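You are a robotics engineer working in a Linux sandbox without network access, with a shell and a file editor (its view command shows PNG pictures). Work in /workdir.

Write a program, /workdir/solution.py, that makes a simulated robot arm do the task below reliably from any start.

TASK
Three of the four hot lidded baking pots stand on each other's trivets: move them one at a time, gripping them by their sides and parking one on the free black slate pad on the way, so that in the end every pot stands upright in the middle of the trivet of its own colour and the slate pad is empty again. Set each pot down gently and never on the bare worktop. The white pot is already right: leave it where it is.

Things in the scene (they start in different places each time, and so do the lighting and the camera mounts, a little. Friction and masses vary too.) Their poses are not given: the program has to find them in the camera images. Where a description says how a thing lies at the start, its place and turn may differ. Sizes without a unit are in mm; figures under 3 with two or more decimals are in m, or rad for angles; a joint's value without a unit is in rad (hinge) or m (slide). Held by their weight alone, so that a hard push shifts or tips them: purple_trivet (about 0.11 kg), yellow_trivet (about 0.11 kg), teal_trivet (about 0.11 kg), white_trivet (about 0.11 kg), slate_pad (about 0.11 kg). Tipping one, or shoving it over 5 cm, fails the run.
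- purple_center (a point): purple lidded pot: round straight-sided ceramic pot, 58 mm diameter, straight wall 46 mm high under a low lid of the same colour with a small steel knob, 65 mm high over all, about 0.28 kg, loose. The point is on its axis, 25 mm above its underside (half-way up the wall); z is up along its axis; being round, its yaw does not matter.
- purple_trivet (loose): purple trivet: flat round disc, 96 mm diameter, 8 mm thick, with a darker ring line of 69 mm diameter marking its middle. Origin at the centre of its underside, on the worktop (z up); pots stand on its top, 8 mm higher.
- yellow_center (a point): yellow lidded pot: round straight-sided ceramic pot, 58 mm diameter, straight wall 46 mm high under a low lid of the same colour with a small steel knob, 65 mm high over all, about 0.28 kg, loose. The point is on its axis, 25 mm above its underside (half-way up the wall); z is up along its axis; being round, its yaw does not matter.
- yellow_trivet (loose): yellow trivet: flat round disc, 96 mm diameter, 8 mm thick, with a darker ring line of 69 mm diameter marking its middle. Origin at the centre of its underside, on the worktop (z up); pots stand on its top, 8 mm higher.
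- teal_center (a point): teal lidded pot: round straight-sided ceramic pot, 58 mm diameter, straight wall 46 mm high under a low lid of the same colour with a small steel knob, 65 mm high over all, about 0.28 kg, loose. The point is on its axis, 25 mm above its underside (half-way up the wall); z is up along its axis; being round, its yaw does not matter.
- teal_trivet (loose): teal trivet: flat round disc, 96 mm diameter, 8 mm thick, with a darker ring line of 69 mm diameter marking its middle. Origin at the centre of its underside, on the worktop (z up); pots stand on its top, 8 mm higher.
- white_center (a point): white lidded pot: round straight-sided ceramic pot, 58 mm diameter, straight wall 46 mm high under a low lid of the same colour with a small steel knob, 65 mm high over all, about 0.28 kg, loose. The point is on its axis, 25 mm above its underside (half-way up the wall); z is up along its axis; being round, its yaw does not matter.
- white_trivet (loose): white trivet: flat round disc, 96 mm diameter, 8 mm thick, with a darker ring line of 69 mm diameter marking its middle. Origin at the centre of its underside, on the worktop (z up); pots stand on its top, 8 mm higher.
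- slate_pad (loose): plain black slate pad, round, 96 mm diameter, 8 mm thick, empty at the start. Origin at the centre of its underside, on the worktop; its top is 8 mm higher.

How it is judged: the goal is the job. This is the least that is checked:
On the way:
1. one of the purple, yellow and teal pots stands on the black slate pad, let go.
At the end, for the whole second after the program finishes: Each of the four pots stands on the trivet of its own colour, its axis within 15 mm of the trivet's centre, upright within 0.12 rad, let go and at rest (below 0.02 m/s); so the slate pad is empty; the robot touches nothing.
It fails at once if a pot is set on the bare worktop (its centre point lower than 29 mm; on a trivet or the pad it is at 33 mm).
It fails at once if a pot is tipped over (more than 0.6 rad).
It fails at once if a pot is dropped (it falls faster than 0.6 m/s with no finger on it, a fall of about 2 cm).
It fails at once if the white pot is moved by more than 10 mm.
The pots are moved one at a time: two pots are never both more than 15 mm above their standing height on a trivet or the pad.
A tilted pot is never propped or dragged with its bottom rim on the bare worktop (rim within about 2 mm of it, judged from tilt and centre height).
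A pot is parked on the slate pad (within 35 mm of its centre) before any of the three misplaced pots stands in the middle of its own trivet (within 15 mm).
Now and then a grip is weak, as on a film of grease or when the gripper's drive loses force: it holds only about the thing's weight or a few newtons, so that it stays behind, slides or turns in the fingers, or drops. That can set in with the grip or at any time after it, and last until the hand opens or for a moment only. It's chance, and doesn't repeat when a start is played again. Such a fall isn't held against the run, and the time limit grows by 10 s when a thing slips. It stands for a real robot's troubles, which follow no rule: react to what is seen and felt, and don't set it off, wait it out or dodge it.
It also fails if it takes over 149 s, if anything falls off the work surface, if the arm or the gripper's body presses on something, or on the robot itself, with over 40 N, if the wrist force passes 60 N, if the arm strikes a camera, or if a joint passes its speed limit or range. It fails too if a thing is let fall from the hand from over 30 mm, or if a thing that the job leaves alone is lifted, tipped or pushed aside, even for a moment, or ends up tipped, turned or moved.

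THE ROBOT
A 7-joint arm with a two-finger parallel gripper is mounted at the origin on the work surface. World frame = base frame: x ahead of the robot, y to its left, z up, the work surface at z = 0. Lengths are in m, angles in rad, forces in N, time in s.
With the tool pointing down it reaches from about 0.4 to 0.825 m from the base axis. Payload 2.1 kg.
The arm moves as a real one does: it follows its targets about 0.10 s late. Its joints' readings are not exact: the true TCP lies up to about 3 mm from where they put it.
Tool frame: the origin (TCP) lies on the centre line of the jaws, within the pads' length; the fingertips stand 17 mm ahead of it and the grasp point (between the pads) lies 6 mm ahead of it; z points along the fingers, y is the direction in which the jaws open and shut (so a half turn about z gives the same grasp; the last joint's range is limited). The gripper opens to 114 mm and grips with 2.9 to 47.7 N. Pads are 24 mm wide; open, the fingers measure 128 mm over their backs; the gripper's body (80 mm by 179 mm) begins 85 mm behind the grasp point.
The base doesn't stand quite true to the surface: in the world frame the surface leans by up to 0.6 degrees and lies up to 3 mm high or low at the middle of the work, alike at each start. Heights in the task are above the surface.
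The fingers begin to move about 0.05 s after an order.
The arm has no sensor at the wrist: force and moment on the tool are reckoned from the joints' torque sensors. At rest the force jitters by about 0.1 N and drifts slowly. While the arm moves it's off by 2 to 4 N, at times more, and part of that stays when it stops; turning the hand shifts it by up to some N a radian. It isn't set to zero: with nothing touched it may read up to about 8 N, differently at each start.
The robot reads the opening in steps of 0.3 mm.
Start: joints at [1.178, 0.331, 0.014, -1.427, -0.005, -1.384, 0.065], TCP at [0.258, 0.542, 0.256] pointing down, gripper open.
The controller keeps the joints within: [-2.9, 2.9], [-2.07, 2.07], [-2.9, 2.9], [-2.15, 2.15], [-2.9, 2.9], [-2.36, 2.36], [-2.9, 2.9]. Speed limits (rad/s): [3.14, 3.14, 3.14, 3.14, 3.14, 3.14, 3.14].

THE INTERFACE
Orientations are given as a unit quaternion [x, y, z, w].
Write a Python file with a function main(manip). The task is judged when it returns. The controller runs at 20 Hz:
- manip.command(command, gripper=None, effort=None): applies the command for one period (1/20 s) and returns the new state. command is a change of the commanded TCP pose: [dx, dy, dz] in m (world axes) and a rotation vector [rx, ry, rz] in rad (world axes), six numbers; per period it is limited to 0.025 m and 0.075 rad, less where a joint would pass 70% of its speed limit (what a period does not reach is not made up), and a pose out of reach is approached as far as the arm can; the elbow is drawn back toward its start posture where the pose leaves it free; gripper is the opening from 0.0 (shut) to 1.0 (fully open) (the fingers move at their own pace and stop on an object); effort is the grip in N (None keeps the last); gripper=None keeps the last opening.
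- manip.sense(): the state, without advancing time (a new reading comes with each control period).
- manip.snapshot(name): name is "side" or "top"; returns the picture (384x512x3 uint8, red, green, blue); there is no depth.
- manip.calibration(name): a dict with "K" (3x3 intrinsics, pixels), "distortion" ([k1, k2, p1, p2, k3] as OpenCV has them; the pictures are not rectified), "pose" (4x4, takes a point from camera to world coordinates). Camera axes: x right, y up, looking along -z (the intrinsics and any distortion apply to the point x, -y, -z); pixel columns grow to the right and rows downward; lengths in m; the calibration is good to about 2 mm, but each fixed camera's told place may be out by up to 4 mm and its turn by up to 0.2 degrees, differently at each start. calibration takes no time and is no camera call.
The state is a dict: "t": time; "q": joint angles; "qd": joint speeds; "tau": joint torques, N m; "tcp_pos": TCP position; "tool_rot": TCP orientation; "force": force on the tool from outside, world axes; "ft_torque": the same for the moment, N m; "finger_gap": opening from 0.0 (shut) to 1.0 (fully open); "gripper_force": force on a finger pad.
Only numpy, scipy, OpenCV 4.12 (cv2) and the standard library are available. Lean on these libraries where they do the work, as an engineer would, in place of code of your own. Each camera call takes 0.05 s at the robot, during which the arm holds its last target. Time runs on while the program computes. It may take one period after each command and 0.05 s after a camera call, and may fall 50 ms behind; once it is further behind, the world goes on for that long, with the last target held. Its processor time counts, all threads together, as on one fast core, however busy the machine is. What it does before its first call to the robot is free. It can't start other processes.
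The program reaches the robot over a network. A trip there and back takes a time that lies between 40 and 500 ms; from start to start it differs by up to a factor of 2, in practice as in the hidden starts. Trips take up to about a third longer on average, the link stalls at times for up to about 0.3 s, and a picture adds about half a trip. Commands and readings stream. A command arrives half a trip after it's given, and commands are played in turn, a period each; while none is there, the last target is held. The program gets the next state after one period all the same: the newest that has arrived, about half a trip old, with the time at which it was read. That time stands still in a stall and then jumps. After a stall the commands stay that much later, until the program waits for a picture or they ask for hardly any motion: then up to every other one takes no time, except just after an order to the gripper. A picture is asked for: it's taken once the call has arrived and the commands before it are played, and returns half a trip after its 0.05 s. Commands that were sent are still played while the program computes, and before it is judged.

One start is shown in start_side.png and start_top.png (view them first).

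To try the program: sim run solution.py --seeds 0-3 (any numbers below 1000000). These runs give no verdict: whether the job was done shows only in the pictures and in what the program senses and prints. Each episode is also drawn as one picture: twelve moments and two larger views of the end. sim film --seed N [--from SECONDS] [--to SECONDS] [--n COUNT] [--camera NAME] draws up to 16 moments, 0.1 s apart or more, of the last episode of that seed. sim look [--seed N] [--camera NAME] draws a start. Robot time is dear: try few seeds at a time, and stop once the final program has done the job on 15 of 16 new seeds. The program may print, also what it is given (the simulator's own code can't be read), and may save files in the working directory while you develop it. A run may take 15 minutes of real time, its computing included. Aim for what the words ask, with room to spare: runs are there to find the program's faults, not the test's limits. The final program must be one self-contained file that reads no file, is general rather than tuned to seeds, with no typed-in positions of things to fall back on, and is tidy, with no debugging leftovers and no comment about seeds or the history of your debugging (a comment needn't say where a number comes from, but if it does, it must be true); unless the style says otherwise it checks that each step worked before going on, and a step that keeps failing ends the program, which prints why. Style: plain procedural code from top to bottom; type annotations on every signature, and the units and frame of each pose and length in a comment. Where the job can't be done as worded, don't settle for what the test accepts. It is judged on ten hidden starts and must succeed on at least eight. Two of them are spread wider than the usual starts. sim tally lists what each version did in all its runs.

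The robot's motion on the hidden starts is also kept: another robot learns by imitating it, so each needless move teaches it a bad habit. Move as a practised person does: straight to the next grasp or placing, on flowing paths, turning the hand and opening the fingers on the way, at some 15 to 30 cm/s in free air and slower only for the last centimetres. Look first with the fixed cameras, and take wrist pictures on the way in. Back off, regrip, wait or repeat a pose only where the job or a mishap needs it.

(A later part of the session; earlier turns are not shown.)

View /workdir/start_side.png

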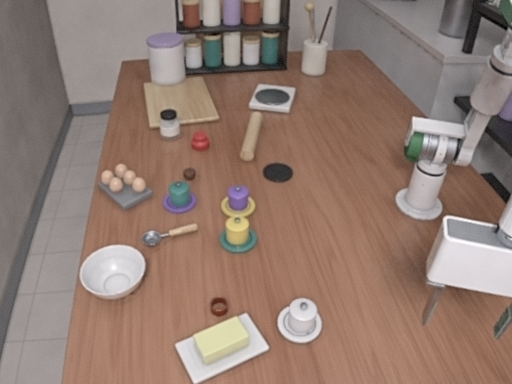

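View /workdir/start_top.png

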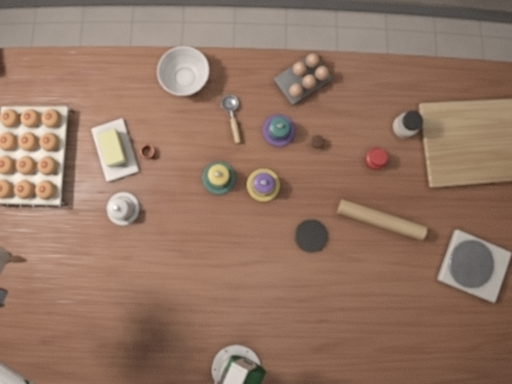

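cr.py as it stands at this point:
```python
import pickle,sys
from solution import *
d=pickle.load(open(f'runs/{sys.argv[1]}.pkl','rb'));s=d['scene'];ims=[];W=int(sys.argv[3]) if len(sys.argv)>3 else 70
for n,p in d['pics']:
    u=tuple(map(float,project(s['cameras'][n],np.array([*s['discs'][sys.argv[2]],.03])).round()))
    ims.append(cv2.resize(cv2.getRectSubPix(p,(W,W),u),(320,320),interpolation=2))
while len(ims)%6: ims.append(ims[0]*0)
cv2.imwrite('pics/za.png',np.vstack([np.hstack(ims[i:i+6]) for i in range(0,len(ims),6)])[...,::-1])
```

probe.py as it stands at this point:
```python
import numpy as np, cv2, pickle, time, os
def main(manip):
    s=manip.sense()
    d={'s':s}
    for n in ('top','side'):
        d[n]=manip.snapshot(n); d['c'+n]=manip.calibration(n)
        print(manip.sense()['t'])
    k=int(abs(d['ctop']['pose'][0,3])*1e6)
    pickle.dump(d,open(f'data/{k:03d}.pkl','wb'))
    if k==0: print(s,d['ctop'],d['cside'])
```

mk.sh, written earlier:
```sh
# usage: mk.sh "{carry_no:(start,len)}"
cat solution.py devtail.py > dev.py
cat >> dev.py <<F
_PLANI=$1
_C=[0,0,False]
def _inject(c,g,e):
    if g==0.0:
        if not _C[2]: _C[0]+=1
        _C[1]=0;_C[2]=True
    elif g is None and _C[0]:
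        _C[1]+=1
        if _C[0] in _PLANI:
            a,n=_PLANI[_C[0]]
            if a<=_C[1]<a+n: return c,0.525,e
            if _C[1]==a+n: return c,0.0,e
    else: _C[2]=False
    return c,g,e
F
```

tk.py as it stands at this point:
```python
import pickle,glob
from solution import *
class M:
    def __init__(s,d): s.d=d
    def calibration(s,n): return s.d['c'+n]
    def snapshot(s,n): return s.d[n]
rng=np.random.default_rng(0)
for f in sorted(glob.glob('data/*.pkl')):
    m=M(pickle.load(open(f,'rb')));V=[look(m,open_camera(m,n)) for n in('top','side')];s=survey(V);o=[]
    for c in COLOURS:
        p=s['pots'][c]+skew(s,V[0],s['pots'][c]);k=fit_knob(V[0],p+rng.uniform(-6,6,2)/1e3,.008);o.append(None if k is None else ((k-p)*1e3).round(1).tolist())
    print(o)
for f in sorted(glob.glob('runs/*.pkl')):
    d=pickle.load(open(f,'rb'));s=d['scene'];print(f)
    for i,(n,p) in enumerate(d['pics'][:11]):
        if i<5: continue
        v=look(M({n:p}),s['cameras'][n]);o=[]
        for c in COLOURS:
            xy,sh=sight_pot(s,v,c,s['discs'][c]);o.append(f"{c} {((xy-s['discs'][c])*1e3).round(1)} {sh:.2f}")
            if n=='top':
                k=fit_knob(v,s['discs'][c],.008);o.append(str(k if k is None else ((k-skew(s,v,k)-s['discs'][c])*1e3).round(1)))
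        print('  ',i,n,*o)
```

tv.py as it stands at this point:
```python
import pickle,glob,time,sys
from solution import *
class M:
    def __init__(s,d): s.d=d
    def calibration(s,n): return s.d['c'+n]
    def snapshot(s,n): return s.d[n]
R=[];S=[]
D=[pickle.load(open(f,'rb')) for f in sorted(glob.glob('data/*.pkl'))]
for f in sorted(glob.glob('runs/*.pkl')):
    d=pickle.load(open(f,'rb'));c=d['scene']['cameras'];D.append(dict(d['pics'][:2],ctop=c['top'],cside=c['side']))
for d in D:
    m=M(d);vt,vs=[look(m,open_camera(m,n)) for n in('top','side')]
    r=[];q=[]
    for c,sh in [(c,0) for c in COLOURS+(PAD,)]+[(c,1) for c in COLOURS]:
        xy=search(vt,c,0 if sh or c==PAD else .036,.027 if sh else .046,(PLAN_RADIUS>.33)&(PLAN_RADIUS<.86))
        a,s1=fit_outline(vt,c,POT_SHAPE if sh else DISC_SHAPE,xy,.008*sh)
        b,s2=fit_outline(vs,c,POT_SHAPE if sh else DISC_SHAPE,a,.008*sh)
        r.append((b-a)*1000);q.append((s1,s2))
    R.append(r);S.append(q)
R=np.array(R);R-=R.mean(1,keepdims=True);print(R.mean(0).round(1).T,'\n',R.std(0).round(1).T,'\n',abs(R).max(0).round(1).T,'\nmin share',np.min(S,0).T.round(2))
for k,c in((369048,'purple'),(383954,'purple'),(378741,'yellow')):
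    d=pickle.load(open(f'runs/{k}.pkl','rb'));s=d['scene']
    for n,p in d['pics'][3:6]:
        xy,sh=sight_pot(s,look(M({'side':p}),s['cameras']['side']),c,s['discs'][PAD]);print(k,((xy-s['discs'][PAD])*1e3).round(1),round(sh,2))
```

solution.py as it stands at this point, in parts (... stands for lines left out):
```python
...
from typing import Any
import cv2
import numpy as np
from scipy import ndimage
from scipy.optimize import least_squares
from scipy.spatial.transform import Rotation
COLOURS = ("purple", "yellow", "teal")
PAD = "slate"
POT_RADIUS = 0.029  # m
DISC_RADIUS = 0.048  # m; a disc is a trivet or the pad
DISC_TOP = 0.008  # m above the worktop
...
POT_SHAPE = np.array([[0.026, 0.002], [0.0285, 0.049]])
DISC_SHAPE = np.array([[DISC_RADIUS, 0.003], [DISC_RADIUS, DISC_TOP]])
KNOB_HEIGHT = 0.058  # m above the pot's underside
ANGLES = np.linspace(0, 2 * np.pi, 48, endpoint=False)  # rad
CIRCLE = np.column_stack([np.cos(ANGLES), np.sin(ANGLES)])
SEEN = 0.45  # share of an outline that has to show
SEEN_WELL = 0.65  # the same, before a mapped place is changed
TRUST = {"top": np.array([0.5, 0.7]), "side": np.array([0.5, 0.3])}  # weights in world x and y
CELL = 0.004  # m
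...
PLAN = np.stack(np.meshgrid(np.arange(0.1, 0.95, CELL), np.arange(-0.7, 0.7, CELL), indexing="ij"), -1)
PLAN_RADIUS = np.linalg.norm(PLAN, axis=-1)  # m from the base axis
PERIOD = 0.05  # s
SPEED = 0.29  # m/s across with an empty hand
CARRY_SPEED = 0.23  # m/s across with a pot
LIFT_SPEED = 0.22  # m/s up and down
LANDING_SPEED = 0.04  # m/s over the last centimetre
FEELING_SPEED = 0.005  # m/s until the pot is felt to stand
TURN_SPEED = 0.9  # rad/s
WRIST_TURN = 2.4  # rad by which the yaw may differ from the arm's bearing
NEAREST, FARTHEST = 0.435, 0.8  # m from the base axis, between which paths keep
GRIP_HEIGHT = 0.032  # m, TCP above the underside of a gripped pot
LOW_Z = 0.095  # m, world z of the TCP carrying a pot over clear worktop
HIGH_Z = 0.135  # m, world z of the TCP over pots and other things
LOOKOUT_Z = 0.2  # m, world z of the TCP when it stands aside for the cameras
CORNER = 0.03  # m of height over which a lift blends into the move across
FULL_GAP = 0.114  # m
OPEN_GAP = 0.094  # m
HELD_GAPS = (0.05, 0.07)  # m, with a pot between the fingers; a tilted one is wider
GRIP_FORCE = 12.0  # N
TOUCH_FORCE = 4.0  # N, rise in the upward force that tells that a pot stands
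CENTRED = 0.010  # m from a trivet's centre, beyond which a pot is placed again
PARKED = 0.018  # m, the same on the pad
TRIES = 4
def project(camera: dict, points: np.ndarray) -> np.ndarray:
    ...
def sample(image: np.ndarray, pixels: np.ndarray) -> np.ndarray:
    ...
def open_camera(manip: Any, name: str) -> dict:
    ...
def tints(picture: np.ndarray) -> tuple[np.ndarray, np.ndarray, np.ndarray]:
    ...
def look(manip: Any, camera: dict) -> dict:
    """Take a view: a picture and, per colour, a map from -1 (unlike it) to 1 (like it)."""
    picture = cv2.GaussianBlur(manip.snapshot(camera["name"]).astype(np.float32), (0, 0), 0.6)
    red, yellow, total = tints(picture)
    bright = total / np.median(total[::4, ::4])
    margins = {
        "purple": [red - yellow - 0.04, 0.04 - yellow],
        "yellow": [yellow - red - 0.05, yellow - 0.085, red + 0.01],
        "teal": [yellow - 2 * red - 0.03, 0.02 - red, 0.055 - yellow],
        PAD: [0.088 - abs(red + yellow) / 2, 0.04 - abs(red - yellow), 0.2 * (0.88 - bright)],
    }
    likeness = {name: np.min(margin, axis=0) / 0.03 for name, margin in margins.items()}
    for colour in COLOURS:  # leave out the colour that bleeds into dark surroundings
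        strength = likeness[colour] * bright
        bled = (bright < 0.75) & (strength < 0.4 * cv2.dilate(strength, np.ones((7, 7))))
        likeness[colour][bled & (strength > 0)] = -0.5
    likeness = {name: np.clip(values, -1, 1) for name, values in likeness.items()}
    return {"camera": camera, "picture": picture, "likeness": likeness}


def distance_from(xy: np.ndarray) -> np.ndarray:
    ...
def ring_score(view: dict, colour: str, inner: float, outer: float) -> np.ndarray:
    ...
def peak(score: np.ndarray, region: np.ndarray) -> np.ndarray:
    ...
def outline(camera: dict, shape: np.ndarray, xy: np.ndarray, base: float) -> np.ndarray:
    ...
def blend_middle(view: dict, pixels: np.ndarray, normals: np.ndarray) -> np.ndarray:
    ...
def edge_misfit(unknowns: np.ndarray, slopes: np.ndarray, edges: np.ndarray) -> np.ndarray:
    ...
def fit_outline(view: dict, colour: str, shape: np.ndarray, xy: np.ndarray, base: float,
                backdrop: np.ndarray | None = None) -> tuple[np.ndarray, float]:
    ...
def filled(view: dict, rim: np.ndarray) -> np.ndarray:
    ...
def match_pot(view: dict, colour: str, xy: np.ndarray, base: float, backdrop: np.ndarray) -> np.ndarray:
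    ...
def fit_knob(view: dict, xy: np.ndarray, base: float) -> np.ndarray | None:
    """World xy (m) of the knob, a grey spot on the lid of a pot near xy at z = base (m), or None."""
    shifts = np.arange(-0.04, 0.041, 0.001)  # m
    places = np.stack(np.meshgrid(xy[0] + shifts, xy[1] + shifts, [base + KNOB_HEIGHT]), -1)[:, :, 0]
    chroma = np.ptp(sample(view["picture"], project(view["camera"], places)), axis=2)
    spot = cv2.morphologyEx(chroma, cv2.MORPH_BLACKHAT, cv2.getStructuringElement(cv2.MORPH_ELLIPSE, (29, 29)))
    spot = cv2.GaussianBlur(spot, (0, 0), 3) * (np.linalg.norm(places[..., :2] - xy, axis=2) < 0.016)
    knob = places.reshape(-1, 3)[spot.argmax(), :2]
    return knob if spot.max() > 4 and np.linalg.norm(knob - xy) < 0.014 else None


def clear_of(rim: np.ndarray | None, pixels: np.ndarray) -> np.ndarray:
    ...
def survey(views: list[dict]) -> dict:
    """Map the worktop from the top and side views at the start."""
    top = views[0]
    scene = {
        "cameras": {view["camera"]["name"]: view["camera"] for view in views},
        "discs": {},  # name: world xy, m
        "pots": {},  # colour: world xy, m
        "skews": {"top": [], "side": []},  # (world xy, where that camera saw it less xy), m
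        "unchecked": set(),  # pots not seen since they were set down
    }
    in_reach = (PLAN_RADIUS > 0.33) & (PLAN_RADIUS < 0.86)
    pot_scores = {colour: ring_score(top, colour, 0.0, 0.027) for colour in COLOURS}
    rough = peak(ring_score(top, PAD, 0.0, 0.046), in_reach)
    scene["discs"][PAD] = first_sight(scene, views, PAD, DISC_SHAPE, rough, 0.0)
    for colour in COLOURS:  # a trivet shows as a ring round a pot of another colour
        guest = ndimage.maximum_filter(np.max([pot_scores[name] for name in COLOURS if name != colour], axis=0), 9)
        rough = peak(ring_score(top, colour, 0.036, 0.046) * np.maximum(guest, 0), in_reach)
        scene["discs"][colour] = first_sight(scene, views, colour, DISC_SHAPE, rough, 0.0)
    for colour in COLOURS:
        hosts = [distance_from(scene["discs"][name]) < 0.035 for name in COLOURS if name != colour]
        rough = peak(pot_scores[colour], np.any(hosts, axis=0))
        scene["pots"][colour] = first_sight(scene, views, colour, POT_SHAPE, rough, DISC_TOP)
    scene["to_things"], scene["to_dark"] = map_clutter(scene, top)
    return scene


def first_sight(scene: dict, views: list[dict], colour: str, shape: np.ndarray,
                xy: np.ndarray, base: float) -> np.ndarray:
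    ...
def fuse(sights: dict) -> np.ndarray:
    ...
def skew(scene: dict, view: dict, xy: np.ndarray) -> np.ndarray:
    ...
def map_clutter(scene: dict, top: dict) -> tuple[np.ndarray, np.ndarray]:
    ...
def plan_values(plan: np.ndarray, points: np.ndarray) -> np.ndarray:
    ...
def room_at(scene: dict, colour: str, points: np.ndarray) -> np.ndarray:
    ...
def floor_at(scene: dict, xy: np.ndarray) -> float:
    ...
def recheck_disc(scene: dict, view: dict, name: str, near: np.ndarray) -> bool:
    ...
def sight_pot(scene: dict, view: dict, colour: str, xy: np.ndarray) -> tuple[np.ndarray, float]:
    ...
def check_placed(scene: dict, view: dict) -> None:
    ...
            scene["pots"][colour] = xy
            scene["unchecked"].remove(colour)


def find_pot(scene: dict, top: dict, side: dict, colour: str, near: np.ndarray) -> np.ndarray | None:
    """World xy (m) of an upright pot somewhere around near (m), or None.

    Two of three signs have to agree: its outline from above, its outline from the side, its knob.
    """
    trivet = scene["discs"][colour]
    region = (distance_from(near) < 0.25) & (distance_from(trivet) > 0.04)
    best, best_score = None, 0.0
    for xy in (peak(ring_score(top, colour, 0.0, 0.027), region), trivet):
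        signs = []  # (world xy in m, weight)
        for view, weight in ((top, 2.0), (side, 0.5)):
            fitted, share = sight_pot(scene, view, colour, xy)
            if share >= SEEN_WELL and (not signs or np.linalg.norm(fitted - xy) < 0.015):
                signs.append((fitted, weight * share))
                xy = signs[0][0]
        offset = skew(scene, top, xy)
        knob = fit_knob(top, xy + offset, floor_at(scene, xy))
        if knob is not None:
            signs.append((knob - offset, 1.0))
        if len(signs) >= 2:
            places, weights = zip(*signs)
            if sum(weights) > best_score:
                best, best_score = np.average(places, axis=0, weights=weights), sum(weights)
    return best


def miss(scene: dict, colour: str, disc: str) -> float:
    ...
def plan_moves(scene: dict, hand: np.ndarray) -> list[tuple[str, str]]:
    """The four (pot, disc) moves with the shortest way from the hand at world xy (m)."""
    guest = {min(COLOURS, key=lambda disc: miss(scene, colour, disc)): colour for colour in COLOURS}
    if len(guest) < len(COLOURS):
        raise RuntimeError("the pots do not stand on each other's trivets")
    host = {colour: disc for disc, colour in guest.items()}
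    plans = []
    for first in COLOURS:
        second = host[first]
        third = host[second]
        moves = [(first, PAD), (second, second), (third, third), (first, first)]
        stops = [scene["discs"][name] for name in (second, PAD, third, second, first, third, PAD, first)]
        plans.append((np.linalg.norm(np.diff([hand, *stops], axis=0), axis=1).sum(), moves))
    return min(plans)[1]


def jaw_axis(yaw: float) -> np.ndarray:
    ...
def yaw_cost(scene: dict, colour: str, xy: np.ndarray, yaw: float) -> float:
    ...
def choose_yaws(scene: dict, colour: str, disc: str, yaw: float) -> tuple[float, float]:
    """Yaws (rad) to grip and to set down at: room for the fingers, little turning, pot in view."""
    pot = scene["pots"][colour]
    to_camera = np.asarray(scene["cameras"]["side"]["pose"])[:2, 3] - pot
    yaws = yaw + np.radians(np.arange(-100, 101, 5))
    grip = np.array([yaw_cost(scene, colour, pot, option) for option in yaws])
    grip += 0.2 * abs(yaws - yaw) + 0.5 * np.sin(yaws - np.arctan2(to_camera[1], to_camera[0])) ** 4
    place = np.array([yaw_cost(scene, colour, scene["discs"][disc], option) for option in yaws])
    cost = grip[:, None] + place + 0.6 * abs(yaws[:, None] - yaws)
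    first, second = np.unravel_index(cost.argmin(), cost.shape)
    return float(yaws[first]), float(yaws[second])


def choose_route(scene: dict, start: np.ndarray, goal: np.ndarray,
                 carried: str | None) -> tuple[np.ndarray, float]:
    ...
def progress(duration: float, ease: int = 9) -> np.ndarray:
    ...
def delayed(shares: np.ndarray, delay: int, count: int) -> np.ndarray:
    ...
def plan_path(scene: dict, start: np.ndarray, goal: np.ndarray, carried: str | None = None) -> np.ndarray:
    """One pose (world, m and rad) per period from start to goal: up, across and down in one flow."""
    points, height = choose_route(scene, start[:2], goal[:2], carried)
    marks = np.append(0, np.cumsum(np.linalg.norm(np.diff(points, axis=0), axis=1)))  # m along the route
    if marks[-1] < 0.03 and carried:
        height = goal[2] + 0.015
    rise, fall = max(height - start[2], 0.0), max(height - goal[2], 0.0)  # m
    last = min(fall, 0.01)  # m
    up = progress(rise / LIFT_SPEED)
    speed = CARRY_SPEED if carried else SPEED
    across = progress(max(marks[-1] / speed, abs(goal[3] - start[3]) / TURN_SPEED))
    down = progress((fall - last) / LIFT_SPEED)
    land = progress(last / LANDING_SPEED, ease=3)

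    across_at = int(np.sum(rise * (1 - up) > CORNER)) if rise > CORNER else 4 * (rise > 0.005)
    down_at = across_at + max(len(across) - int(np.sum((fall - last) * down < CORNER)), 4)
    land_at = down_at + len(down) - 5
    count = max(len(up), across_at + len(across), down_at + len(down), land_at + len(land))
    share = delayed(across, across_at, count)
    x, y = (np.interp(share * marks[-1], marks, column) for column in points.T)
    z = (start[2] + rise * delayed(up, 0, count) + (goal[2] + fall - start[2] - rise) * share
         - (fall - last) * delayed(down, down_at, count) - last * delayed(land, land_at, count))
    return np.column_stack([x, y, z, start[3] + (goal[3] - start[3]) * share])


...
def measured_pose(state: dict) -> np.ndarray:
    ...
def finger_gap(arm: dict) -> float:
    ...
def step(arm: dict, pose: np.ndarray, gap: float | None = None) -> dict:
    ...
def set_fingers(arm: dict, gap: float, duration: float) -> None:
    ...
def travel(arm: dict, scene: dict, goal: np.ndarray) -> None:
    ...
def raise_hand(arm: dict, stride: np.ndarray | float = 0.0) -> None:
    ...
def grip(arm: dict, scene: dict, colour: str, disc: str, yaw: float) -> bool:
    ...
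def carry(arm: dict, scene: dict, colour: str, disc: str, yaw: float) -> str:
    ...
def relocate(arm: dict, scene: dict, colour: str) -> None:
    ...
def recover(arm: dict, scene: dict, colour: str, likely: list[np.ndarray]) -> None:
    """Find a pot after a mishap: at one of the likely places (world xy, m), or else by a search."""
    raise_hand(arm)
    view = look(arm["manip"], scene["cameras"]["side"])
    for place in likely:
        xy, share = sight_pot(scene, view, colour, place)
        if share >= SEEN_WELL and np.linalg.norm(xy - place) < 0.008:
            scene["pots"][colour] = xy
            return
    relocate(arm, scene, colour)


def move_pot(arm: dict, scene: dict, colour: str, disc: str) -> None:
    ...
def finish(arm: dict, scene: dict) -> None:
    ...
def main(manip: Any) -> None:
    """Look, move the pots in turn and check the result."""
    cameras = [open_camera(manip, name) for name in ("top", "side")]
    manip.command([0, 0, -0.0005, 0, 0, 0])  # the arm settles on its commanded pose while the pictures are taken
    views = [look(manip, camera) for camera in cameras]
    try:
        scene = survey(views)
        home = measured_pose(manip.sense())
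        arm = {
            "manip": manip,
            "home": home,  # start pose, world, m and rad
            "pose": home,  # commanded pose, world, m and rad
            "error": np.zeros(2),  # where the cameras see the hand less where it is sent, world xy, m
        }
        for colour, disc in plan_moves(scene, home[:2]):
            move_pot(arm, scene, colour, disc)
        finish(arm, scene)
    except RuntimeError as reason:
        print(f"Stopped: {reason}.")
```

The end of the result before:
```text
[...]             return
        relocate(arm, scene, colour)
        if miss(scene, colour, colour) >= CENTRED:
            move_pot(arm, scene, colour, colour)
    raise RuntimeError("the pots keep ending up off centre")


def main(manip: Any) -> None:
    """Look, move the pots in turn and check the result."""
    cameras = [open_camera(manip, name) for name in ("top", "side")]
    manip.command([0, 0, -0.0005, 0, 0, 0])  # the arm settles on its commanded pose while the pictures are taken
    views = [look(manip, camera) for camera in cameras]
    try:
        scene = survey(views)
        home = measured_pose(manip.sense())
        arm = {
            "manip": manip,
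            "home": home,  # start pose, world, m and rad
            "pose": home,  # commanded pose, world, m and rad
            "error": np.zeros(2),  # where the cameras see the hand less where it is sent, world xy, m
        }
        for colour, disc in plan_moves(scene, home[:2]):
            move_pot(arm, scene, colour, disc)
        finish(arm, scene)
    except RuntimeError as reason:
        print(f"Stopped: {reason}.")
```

```bash
cd /workdir; python3 cr.py 377914 teal 60; cp pics/za.png pics/zb.png; python3 - <<'E'
s=open('solution.py').read()
def sub(a,b):
    global s
    assert s.count(a)==1,a
    s=s.replace(a,b)
sub('''    guest = {min(COLOURS, key=lambda disc: miss(scene, colour, disc)): colour for colour in COLOURS}
    if len(guest) < len(COLOURS):''','''    host = {colour: min((miss(scene, colour, disc), disc) for disc in COLOURS)[1] for colour in COLOURS}
    if set(host.values()) != set(COLOURS):''')
sub("    host = {colour: disc for disc, colour in guest.items()}\n","")
sub("    grip = np.array(","    pick = np.array(");sub("    grip += 0.2","    pick += 0.2");sub("cost = grip[:, None]","cost = pick[:, None]")
sub('''    manip.command([0, 0, -0.0005, 0, 0, 0])  # the arm settles on its commanded pose while the pictures are taken
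    views = [look(manip, camera) for camera in cameras]
''','''    # A first small order (m) settles the arm on its commanded pose while the pictures are taken.
    settled_at = manip.command([0, 0, -0.0005, 0, 0, 0])["t"] + 0.6
    views = [look(manip, camera) for camera in cameras]
    while manip.sense()["t"] < settled_at:
        manip.command(np.zeros(6))
''')
sub('''    across_at = int(''','''    # Each part begins, at these periods, shortly before the one before it ends.
    across_at = int(''')
open('solution.py','w').write(s)
E
sh mk.sh "{1:(20,5),4:(12,5),6:(13,5)}"; sim run dev.py --seeds 5 | grep -vE 'sight|drawn'; python3 - <<'E'
import pickle
L=pickle.load(open('/workdir/runs/377914.pkl','rb'))['log']
print([round(L[i][2]['finger_gap']*114,1) for i in range(1,len(L)) if L[i-1][1]==0 and L[i][1]!=0])
E
```

View /workdir/pics/zb.png

```text
seed 5: ran (45.98 s, 0.18 s of it while the program computed)
  peaks (forces smoothed over 0.04 s; joint_speed as a share of its limit): {'wrist_N': 7.42, 'joint_speed': 0.26}
  printed:
    grip teal True t4.5 [689.6 193.6] yaw1.21 err [ 1.5 -0.6] trk [-0.3 -1.4 -0.6]
    carry slate lost t6.5 [511.4 224.7 103. ] yaw1.21
    Mishap with the teal pot (lost); looking for it.
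    RELOCATED teal [587.4 184.1]
    grip teal True t11.6 [585.9 184.7] yaw1.56 err [ 0.2 -0.5] trk [ 0.3 -0.5  0.3]
    carry slate stands t14.1 [514.8 226.6  39. ] yaw1.56
    grip purple True t17.5 [512.2 -75.8] yaw0.69 err [ 1.1 -1.6] trk [ 0.6 -0.9 -0.9]
    carry purple stands t21.4 [690.6 194.6  37.7] yaw0.43
    grip yellow True t25.5 [ 448.6 -217.9] yaw0.87 err [ 0.3 -0.9] trk [ 2.  -1.2  0.2]
    carry yellow lost t27.0 [513.  -80.6 105.5] yaw0.87
    Mishap with the yellow pot (lost); looking for it.
    RELOCATED yellow [ 468.7 -216.9]
    grip yellow True t31.8 [ 468.4 -216. ] yaw0.87 err [-0.2 -0.5] trk [ 0.7 -0.9  0.2]
    carry yellow stands t34.5 [516.1 -79.7  39.6] yaw0.87
    grip teal True t38.0 [515.3 226.6] yaw0.87 err [ 1.9 -2.3] trk [-0.1 -0.9 -0.3]
    carry teal lost t39.5 [478.2 118.6 136.3] yaw0.87
    Mishap with the teal pot (lost); looking for it.
    Stopped: the teal pot is not to be seen standing upright.
    id 377914 t 44.5667
    miss [[-0.8, -0.0], [-2.0, -0.3], [52.7, 393.2]] shift [[0.0, 0.0], [0.0, 0.0], [0.0, 0.0], [0.0, 0.0]]
1 run
[58.0, 59.7, 58.0, 58.0, 58.0, 59.7, 58.0, 58.0, 59.7]
```

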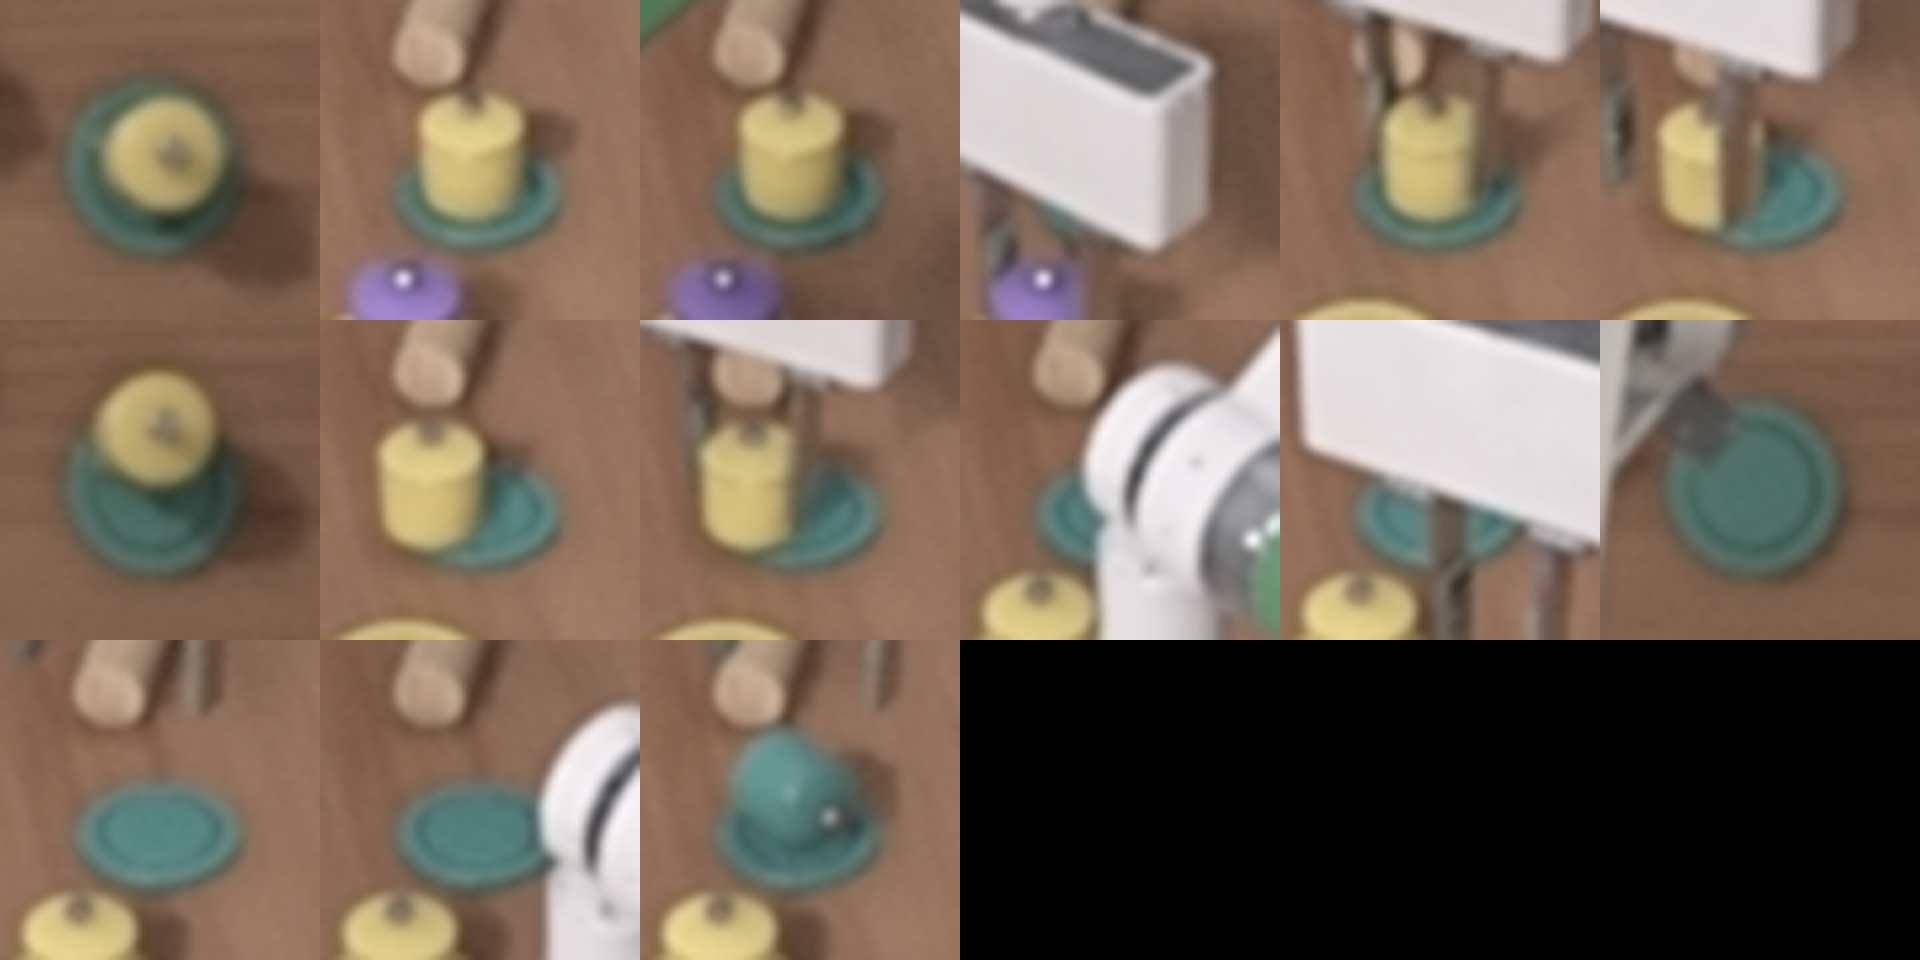

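```bash
cd /workdir; python3 cr.py 377914 slate 70; cat > tk.py <<'E'
import pickle,glob
src=open('solution.py').read().replace("    return knob if spot.max()","    return spot.max(),np.linalg.norm(knob-xy)\n    return knob if spot.max()");exec(src)
class M:
    def __init__(s,d): s.d=d
    def calibration(s,n): return s.d['c'+n]
    def snapshot(s,n): return s.d[n]
D=[pickle.load(open(f,'rb')) for f in sorted(glob.glob('data/*.pkl'))]
for f in sorted(glob.glob('runs/*.pkl')):
    d=pickle.load(open(f,'rb'));c=d['scene']['cameras'];D.append(dict(d['pics'][:2],ctop=c['top'],cside=c['side']))
o=[]
for d in D:
    m=M(d);V=[look(m,open_camera(m,n)) for n in('top','side')];s=survey(V)
    o.append([fit_knob(V[0],s['pots'][c]+skew(s,V[0],s['pots'][c]),.008) for c in COLOURS])
o=np.array(o);print(np.percentile(o[...,0],[0,10,50],axis=0).round(1),np.percentile(o[...,1],[90,100],axis=0).round(4))
d=pickle.load(open('runs/377914.pkl','rb'));s=d['scene']
for n,p in d['pics'][-4:]:
    v=look(M({n:p}),s['cameras'][n])
    if n=='top': xy=peak(ring_score(v,'teal',0,.027),distance_from(s['discs'][PAD])<.2)
    r=sight_pot(s,v,'teal',xy);print(n,r,fit_knob(v,r[0]+skew(s,v,xy),.008) if n=='top' else '')
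E
python3 tk.py
```

View /workdir/pics/za.png

```text
[[ 9.8 20.7  9.7]
 [12.9 24.5 10.7]
 [17.4 28.6 16.9]] [[0.0022 0.0022 0.0045]
 [0.0028 0.0028 0.0158]]
top (array([0.47107602, 0.38665346]), 0.875) (np.float32(14.008517), np.float64(0.01581138830084199))
side (array([0.47257754, 0.38502504]), 0.5416666666666666) 
top (array([0.47135007, 0.3865685 ]), 0.8125) (np.float32(14.035164), np.float64(0.01581138830084199))
side (array([0.47312608, 0.38506295]), 0.5416666666666666)
```

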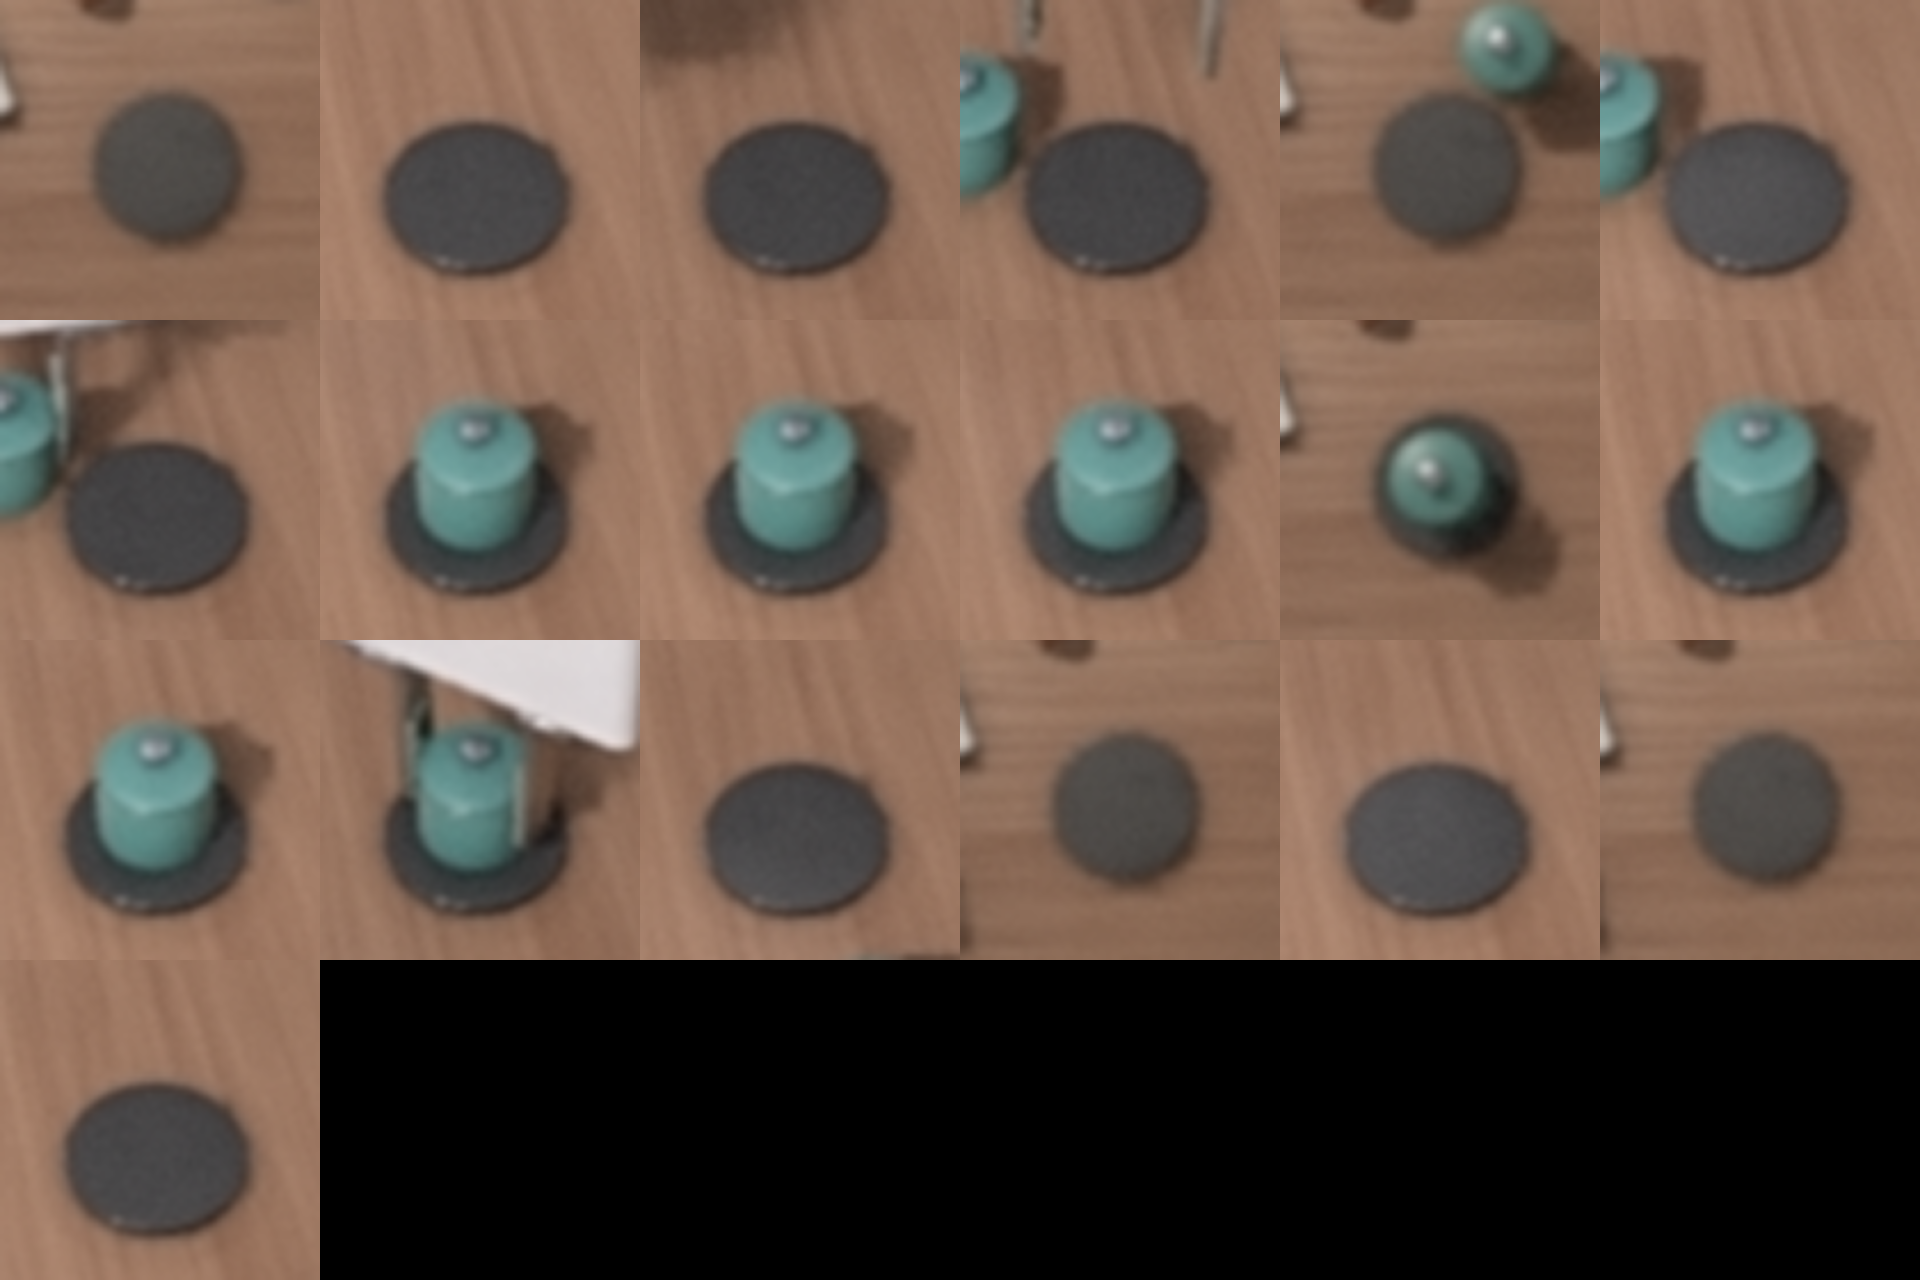

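```bash
cd /workdir; python3 - <<'E'
s=open('solution.py').read()
def sub(a,b):
    global s
    assert s.count(a)==1,a
    s=s.replace(a,b)
sub('''    chroma = np.ptp(sample(view["picture"], project(view["camera"], places)), axis=2)
''','''    middle = np.linalg.norm(places[..., :2] - xy, axis=2) < 0.016
    colours = sample(view["picture"], project(view["camera"], places))
    colours -= colours.mean(axis=2, keepdims=True)
    lid = np.median(colours[middle], axis=0)
    chroma = colours @ lid / (np.linalg.norm(lid) + 1)
''')
sub("(0, 0), 3) * (np.linalg.norm(places[..., :2] - xy, axis=2) < 0.016)","(0, 0), 3) * middle")
sub("spot.max() > 4 and","spot.max() > 3.5 and")
sub("    Two of three signs have to agree: its outline from above, its outline from the side, its knob.","    Its outline has to show in one view at least, and its knob on top, or else it lies tipped over.")
sub('''        if knob is not None:
            signs.append((knob - offset, 1.0))
        if len(signs) >= 2:
            places, weights = zip(*signs)
''','''        if signs and knob is not None:
            places, weights = zip(*signs, (knob - offset, 1.0))
''')
sub("if share >= SEEN_WELL and np.linalg.norm(xy - place) < 0.008:","if share >= SEEN_WHOLE and np.linalg.norm(xy - place) < 0.008:")
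sub("TRUST = ","SEEN_WHOLE = 0.85  # the same, to tell from one view that a pot is upright\nTRUST = ")
open('solution.py','w').write(s)
E
cat >> tk.py <<'E'
import solution as S
for k in (377914,405971,366255,392011,369718):
    d=pickle.load(open(f'runs/{k}.pkl','rb'));s=d['scene'];P=d['pics']
    for i in range(2,len(P)):
        if P[i][0]=='top':
            t,v=[S.look(M({n:p}),s['cameras'][n]) for n,p in P[i:i+2]]
            print(k,i,[(c,None if (r:=S.find_pot(s,t,v,c,peak(ring_score(t,c,0,.027),(distance_from(s['discs'][c])>.04)&(PLAN_RADIUS<.8)))) is None else (r*1e3).round().tolist()) for c in COLOURS])
E
python3 tk.py
```

```text
[[ 7.4 15.3  5.7]
 [ 8.5 18.   8.1]
 [11.5 21.3 12.1]] [[0.0022 0.0022 0.0052]
 [0.0022 0.0028 0.0081]]
top (array([0.47107602, 0.38665346]), 0.875) (np.float32(0.031232083), np.float64(0.006403124237432863))
side (array([0.47257754, 0.38502504]), 0.5416666666666666) 
top (array([0.47135007, 0.3865685 ]), 0.8125) (np.float32(0.053265527), np.float64(0.013453624047073717))
side (array([0.47312608, 0.38506295]), 0.5416666666666666) 
377914 4 [('purple', None), ('yellow', [449.0, -220.0]), ('teal', [587.0, 184.0])]
377914 10 [('purple', [690.0, 194.0]), ('yellow', [469.0, -217.0]), ('teal', [516.0, 225.0])]
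377914 15 [('purple', [691.0, 194.0]), ('yellow', None), ('teal', None)]
377914 17 [('purple', [690.0, 193.0]), ('yellow', [514.0, -81.0]), ('teal', None)]
405971 4 [('purple', [613.0, 110.0]), ('yellow', [681.0, -16.0]), ('teal', [525.0, 97.0])]
405971 11 [('purple', [602.0, 133.0]), ('yellow', [681.0, -16.0]), ('teal', None)]
366255 4 [('purple', [486.0, 141.0]), ('yellow', [660.0, -219.0]), ('teal', [417.0, -252.0])]
366255 10 [('purple', [475.0, -84.0]), ('yellow', [600.0, 147.0]), ('teal', [499.0, -271.0])]
392011 7 [('purple', [482.0, -45.0]), ('yellow', [592.0, 124.0]), ('teal', [554.0, -2.0])]
369718 7 [('purple', [711.0, -67.0]), ('yellow', [676.0, 195.0]), ('teal', [403.0, 172.0])]
```

```bash
cd /workdir; sim run solution.py --seeds 100-107 | grep -v printed
cat > ends.py <<'E'
import cv2,glob,sys,os,numpy as np
ims=[cv2.imread(max(glob.glob(f'pics/film_*_{k}.png'),key=os.path.getmtime))[675:] for k in range(int(sys.argv[1]),int(sys.argv[1])+8)]
ims=[cv2.resize(np.hstack([i[70:370,90:500],i[130:430,740:1060]]),None,fx=1.35,fy=1.35,interpolation=2) for i in ims]
cv2.imwrite('pics/za.png',np.vstack([np.hstack(ims[i:i+2]) for i in range(0,8,2)]))
E
python3 ends.py 100
```

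View /workdir/pics/za.png

```text
seed 100: ran (32.08 s, 0.2 s of it while the program computed)
  peaks (forces smoothed over 0.04 s; joint_speed as a share of its limit): {'wrist_N': 10.46, 'joint_speed': 0.2}
    Done: the three pots stand within 3 mm of their trivets' centres.
seed 101: ran (33.47 s, 0.2 s of it while the program computed)
  peaks (forces smoothed over 0.04 s; joint_speed as a share of its limit): {'wrist_N': 12.16, 'joint_speed': 0.42}
    Done: the three pots stand within 3 mm of their trivets' centres.
seed 102: ran (31.13 s, 0.19 s of it while the program computed)
  peaks (forces smoothed over 0.04 s; joint_speed as a share of its limit): {'wrist_N': 15.86, 'joint_speed': 0.19}
    Done: the three pots stand within 8 mm of their trivets' centres.
seed 103: ran (29.47 s, 0.2 s of it while the program computed)
  peaks (forces smoothed over 0.04 s; joint_speed as a share of its limit): {'wrist_N': 18.52, 'joint_speed': 0.23}
    Done: the three pots stand within 3 mm of their trivets' centres.
seed 104: ran (31.52 s, 0.13 s of it while the program computed)
  peaks (forces smoothed over 0.04 s; joint_speed as a share of its limit): {'wrist_N': 9.62, 'joint_speed': 0.21}
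    Done: the three pots stand within 3 mm of their trivets' centres.
seed 105: ran (32.86 s, 0.15 s of it while the program computed)
  peaks (forces smoothed over 0.04 s; joint_speed as a share of its limit): {'wrist_N': 16.52, 'joint_speed': 0.27}
    Done: the three pots stand within 4 mm of their trivets' centres.
seed 106: ran (2.06 s, 0.05 s of it while the program computed)
  peaks (forces smoothed over 0.04 s; joint_speed as a share of its limit): {'wrist_N': 0.16, 'joint_speed': 0.01}
    Stopped: the slate disc was not found.
seed 107: ran (36.14 s, 0.23 s of it while the program computed)
  peaks (forces smoothed over 0.04 s; joint_speed as a share of its limit): {'wrist_N': 11.38, 'joint_speed': 0.31}
    Done: the three pots stand within 6 mm of their trivets' centres.
seed 100 drawn, picture: /workdir/pics/film_43_100.png
seed 101 drawn, picture: /workdir/pics/film_43_101.png
seed 102 drawn, picture: /workdir/pics/film_43_102.png
seed 103 drawn, picture: /workdir/pics/film_43_103.png
seed 104 drawn, picture: /workdir/pics/film_43_104.png
seed 105 drawn, picture: /workdir/pics/film_43_105.png
seed 106 drawn, picture: /workdir/pics/film_43_106.png
seed 107 drawn, picture: /workdir/pics/film_43_107.png
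8 run
```

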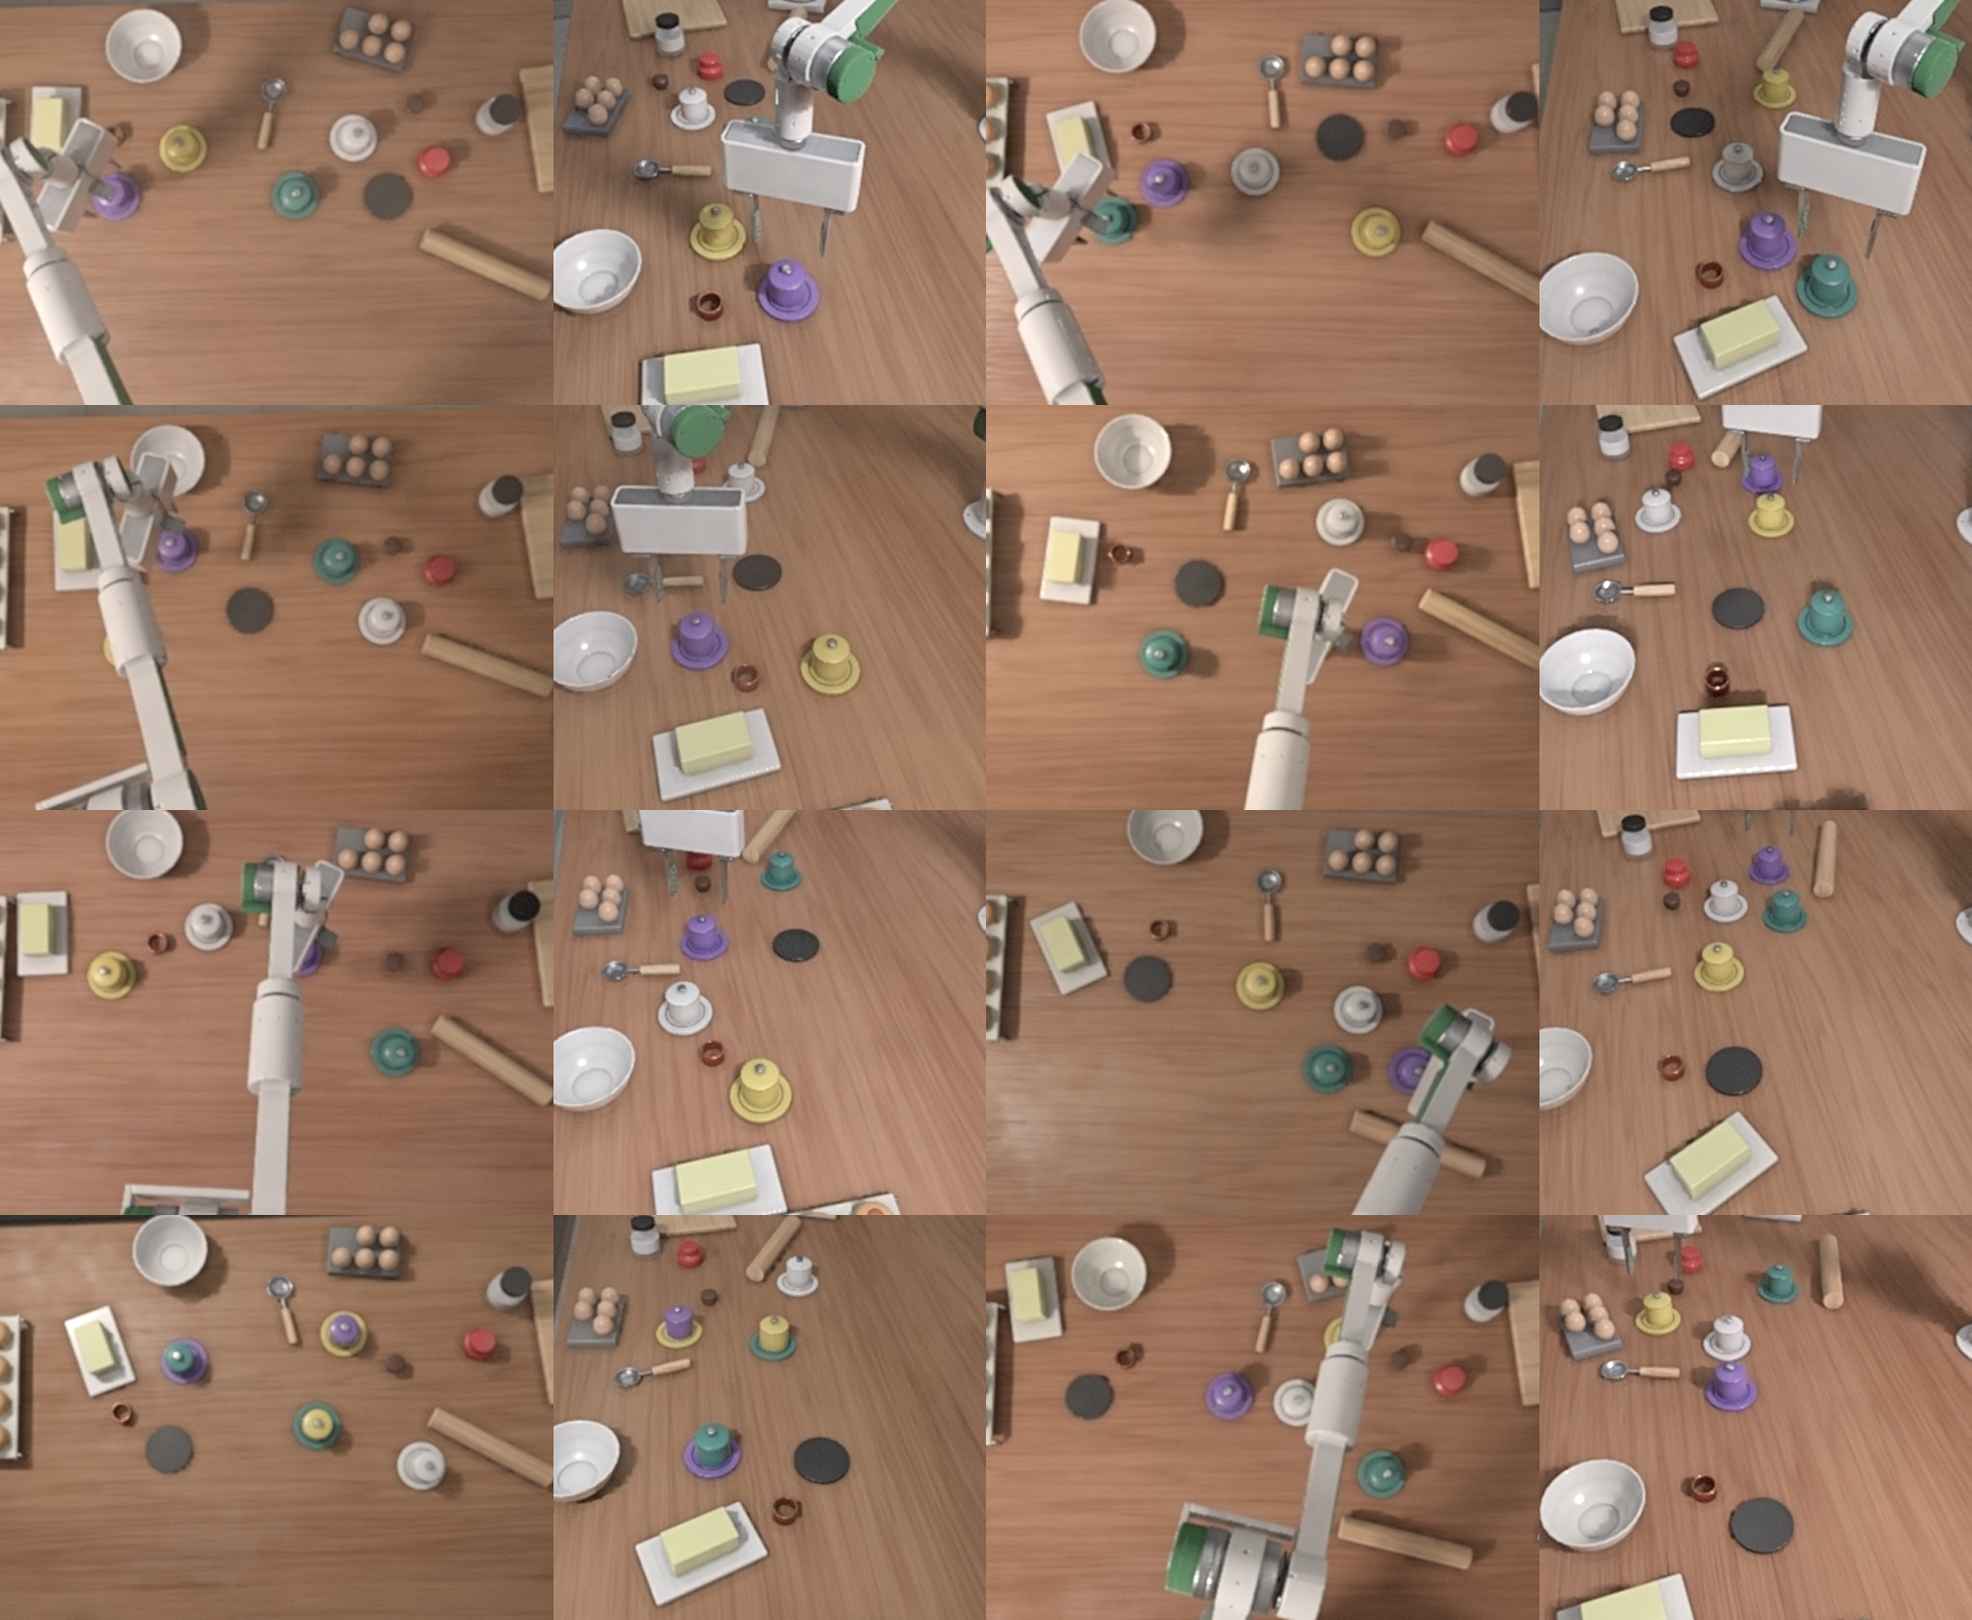

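```bash
cd /workdir; sim run probe.py --seeds 106 >/dev/null; sim run probe.py --seeds 200-229 | tail -1; python3 - <<'E'
s=open('solution.py').read()
def sub(a,b):
    global s
    assert s.count(a)==1,a
    s=s.replace(a,b)
sub("    margins = {","    around = 3.0 * cv2.medianBlur(cv2.convertScaleAbs(total, alpha=1 / 3), 91)  # follows glare and shade\n    margins = {")
sub("0.2 * (0.88 - bright)","0.1 * (1.05 - total / around)")
sub('''    rough = peak(ring_score(top, PAD, 0.0, 0.046), in_reach)
''','''    # Glare can turn the pad grey in one view, so the other has a say too.
    from_side = ndimage.maximum_filter(ring_score(side, PAD, 0.0, 0.046), 17)
    rough = peak(ring_score(top, PAD, 0.0, 0.046) + from_side, in_reach)
''')
sub("    top = views[0]\n","    top, side = views\n")
open('solution.py','w').write(s)
E
cat > ts.py <<'E'
import pickle,glob,numpy as np,solution as S
class M:
    def __init__(s,d): s.d=d
    def calibration(s,n): return s.d['c'+n]
    def snapshot(s,n): return s.d[n]
D=[pickle.load(open(f,'rb')) for f in sorted(glob.glob('data/*.pkl'))]
pk,fo=S.peak,S.fit_outline;P=[];F=[]
def peak(sc,r):
    xy=pk(sc,r);P.append((sc[r].max(),sc[r&(S.distance_from(xy)>.07)].max(),np.linalg.norm(xy)));return xy
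def fit(*a):
    r=fo(*a);F.append([*r[0]*1e3,r[1]]);return r
S.peak,S.fit_outline=peak,fit
for d in D:
    m=M(d);S.plan_moves(S.survey([S.look(m,S.open_camera(m,n)) for n in('top','side')]),np.zeros(2))
P=np.array(P).reshape(-1,7,3);F=np.array(F).reshape(-1,7,2,3)
print(len(P),'min score',P[...,0].min(0).round(2),'worst runner-up ratio',(P[...,1]/P[...,0]).max(0).round(2),'radii',P[...,2].min(),P[...,2].max())
print('min share',F[...,2].min(0).T.round(2));R=F[:,:,1,:2]-F[:,:,0,:2];R-=R.mean(1,keepdims=True);print(R.mean(0).T.round(1),abs(R).max(0).T.round(1))
E
python3 ts.py
```

```text
30 run
Traceback (most recent call last):
  File "/workdir/ts.py", line 14, in <module>
    m=M(d);S.plan_moves(S.survey([S.look(m,S.open_camera(m,n)) for n in('top','side')]),np.zeros(2))
                        ~~~~~~~~^^^^^^^^^^^^^^^^^^^^^^^^^^^^^^^^^^^^^^^^^^^^^^^^^^^^^^^
  File "/workdir/solution.py", line 255, in survey
    scene["discs"][PAD] = first_sight(scene, views, PAD, DISC_SHAPE, rough, 0.0)
                          ~~~~~~~~~~~^^^^^^^^^^^^^^^^^^^^^^^^^^^^^^^^^^^^^^^^^^^
  File "/workdir/solution.py", line 277, in first_sight
    raise RuntimeError(f"the {colour} {'pot' if shape is POT_SHAPE else 'disc'} was not found")
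RuntimeError: the slate disc was not found
```

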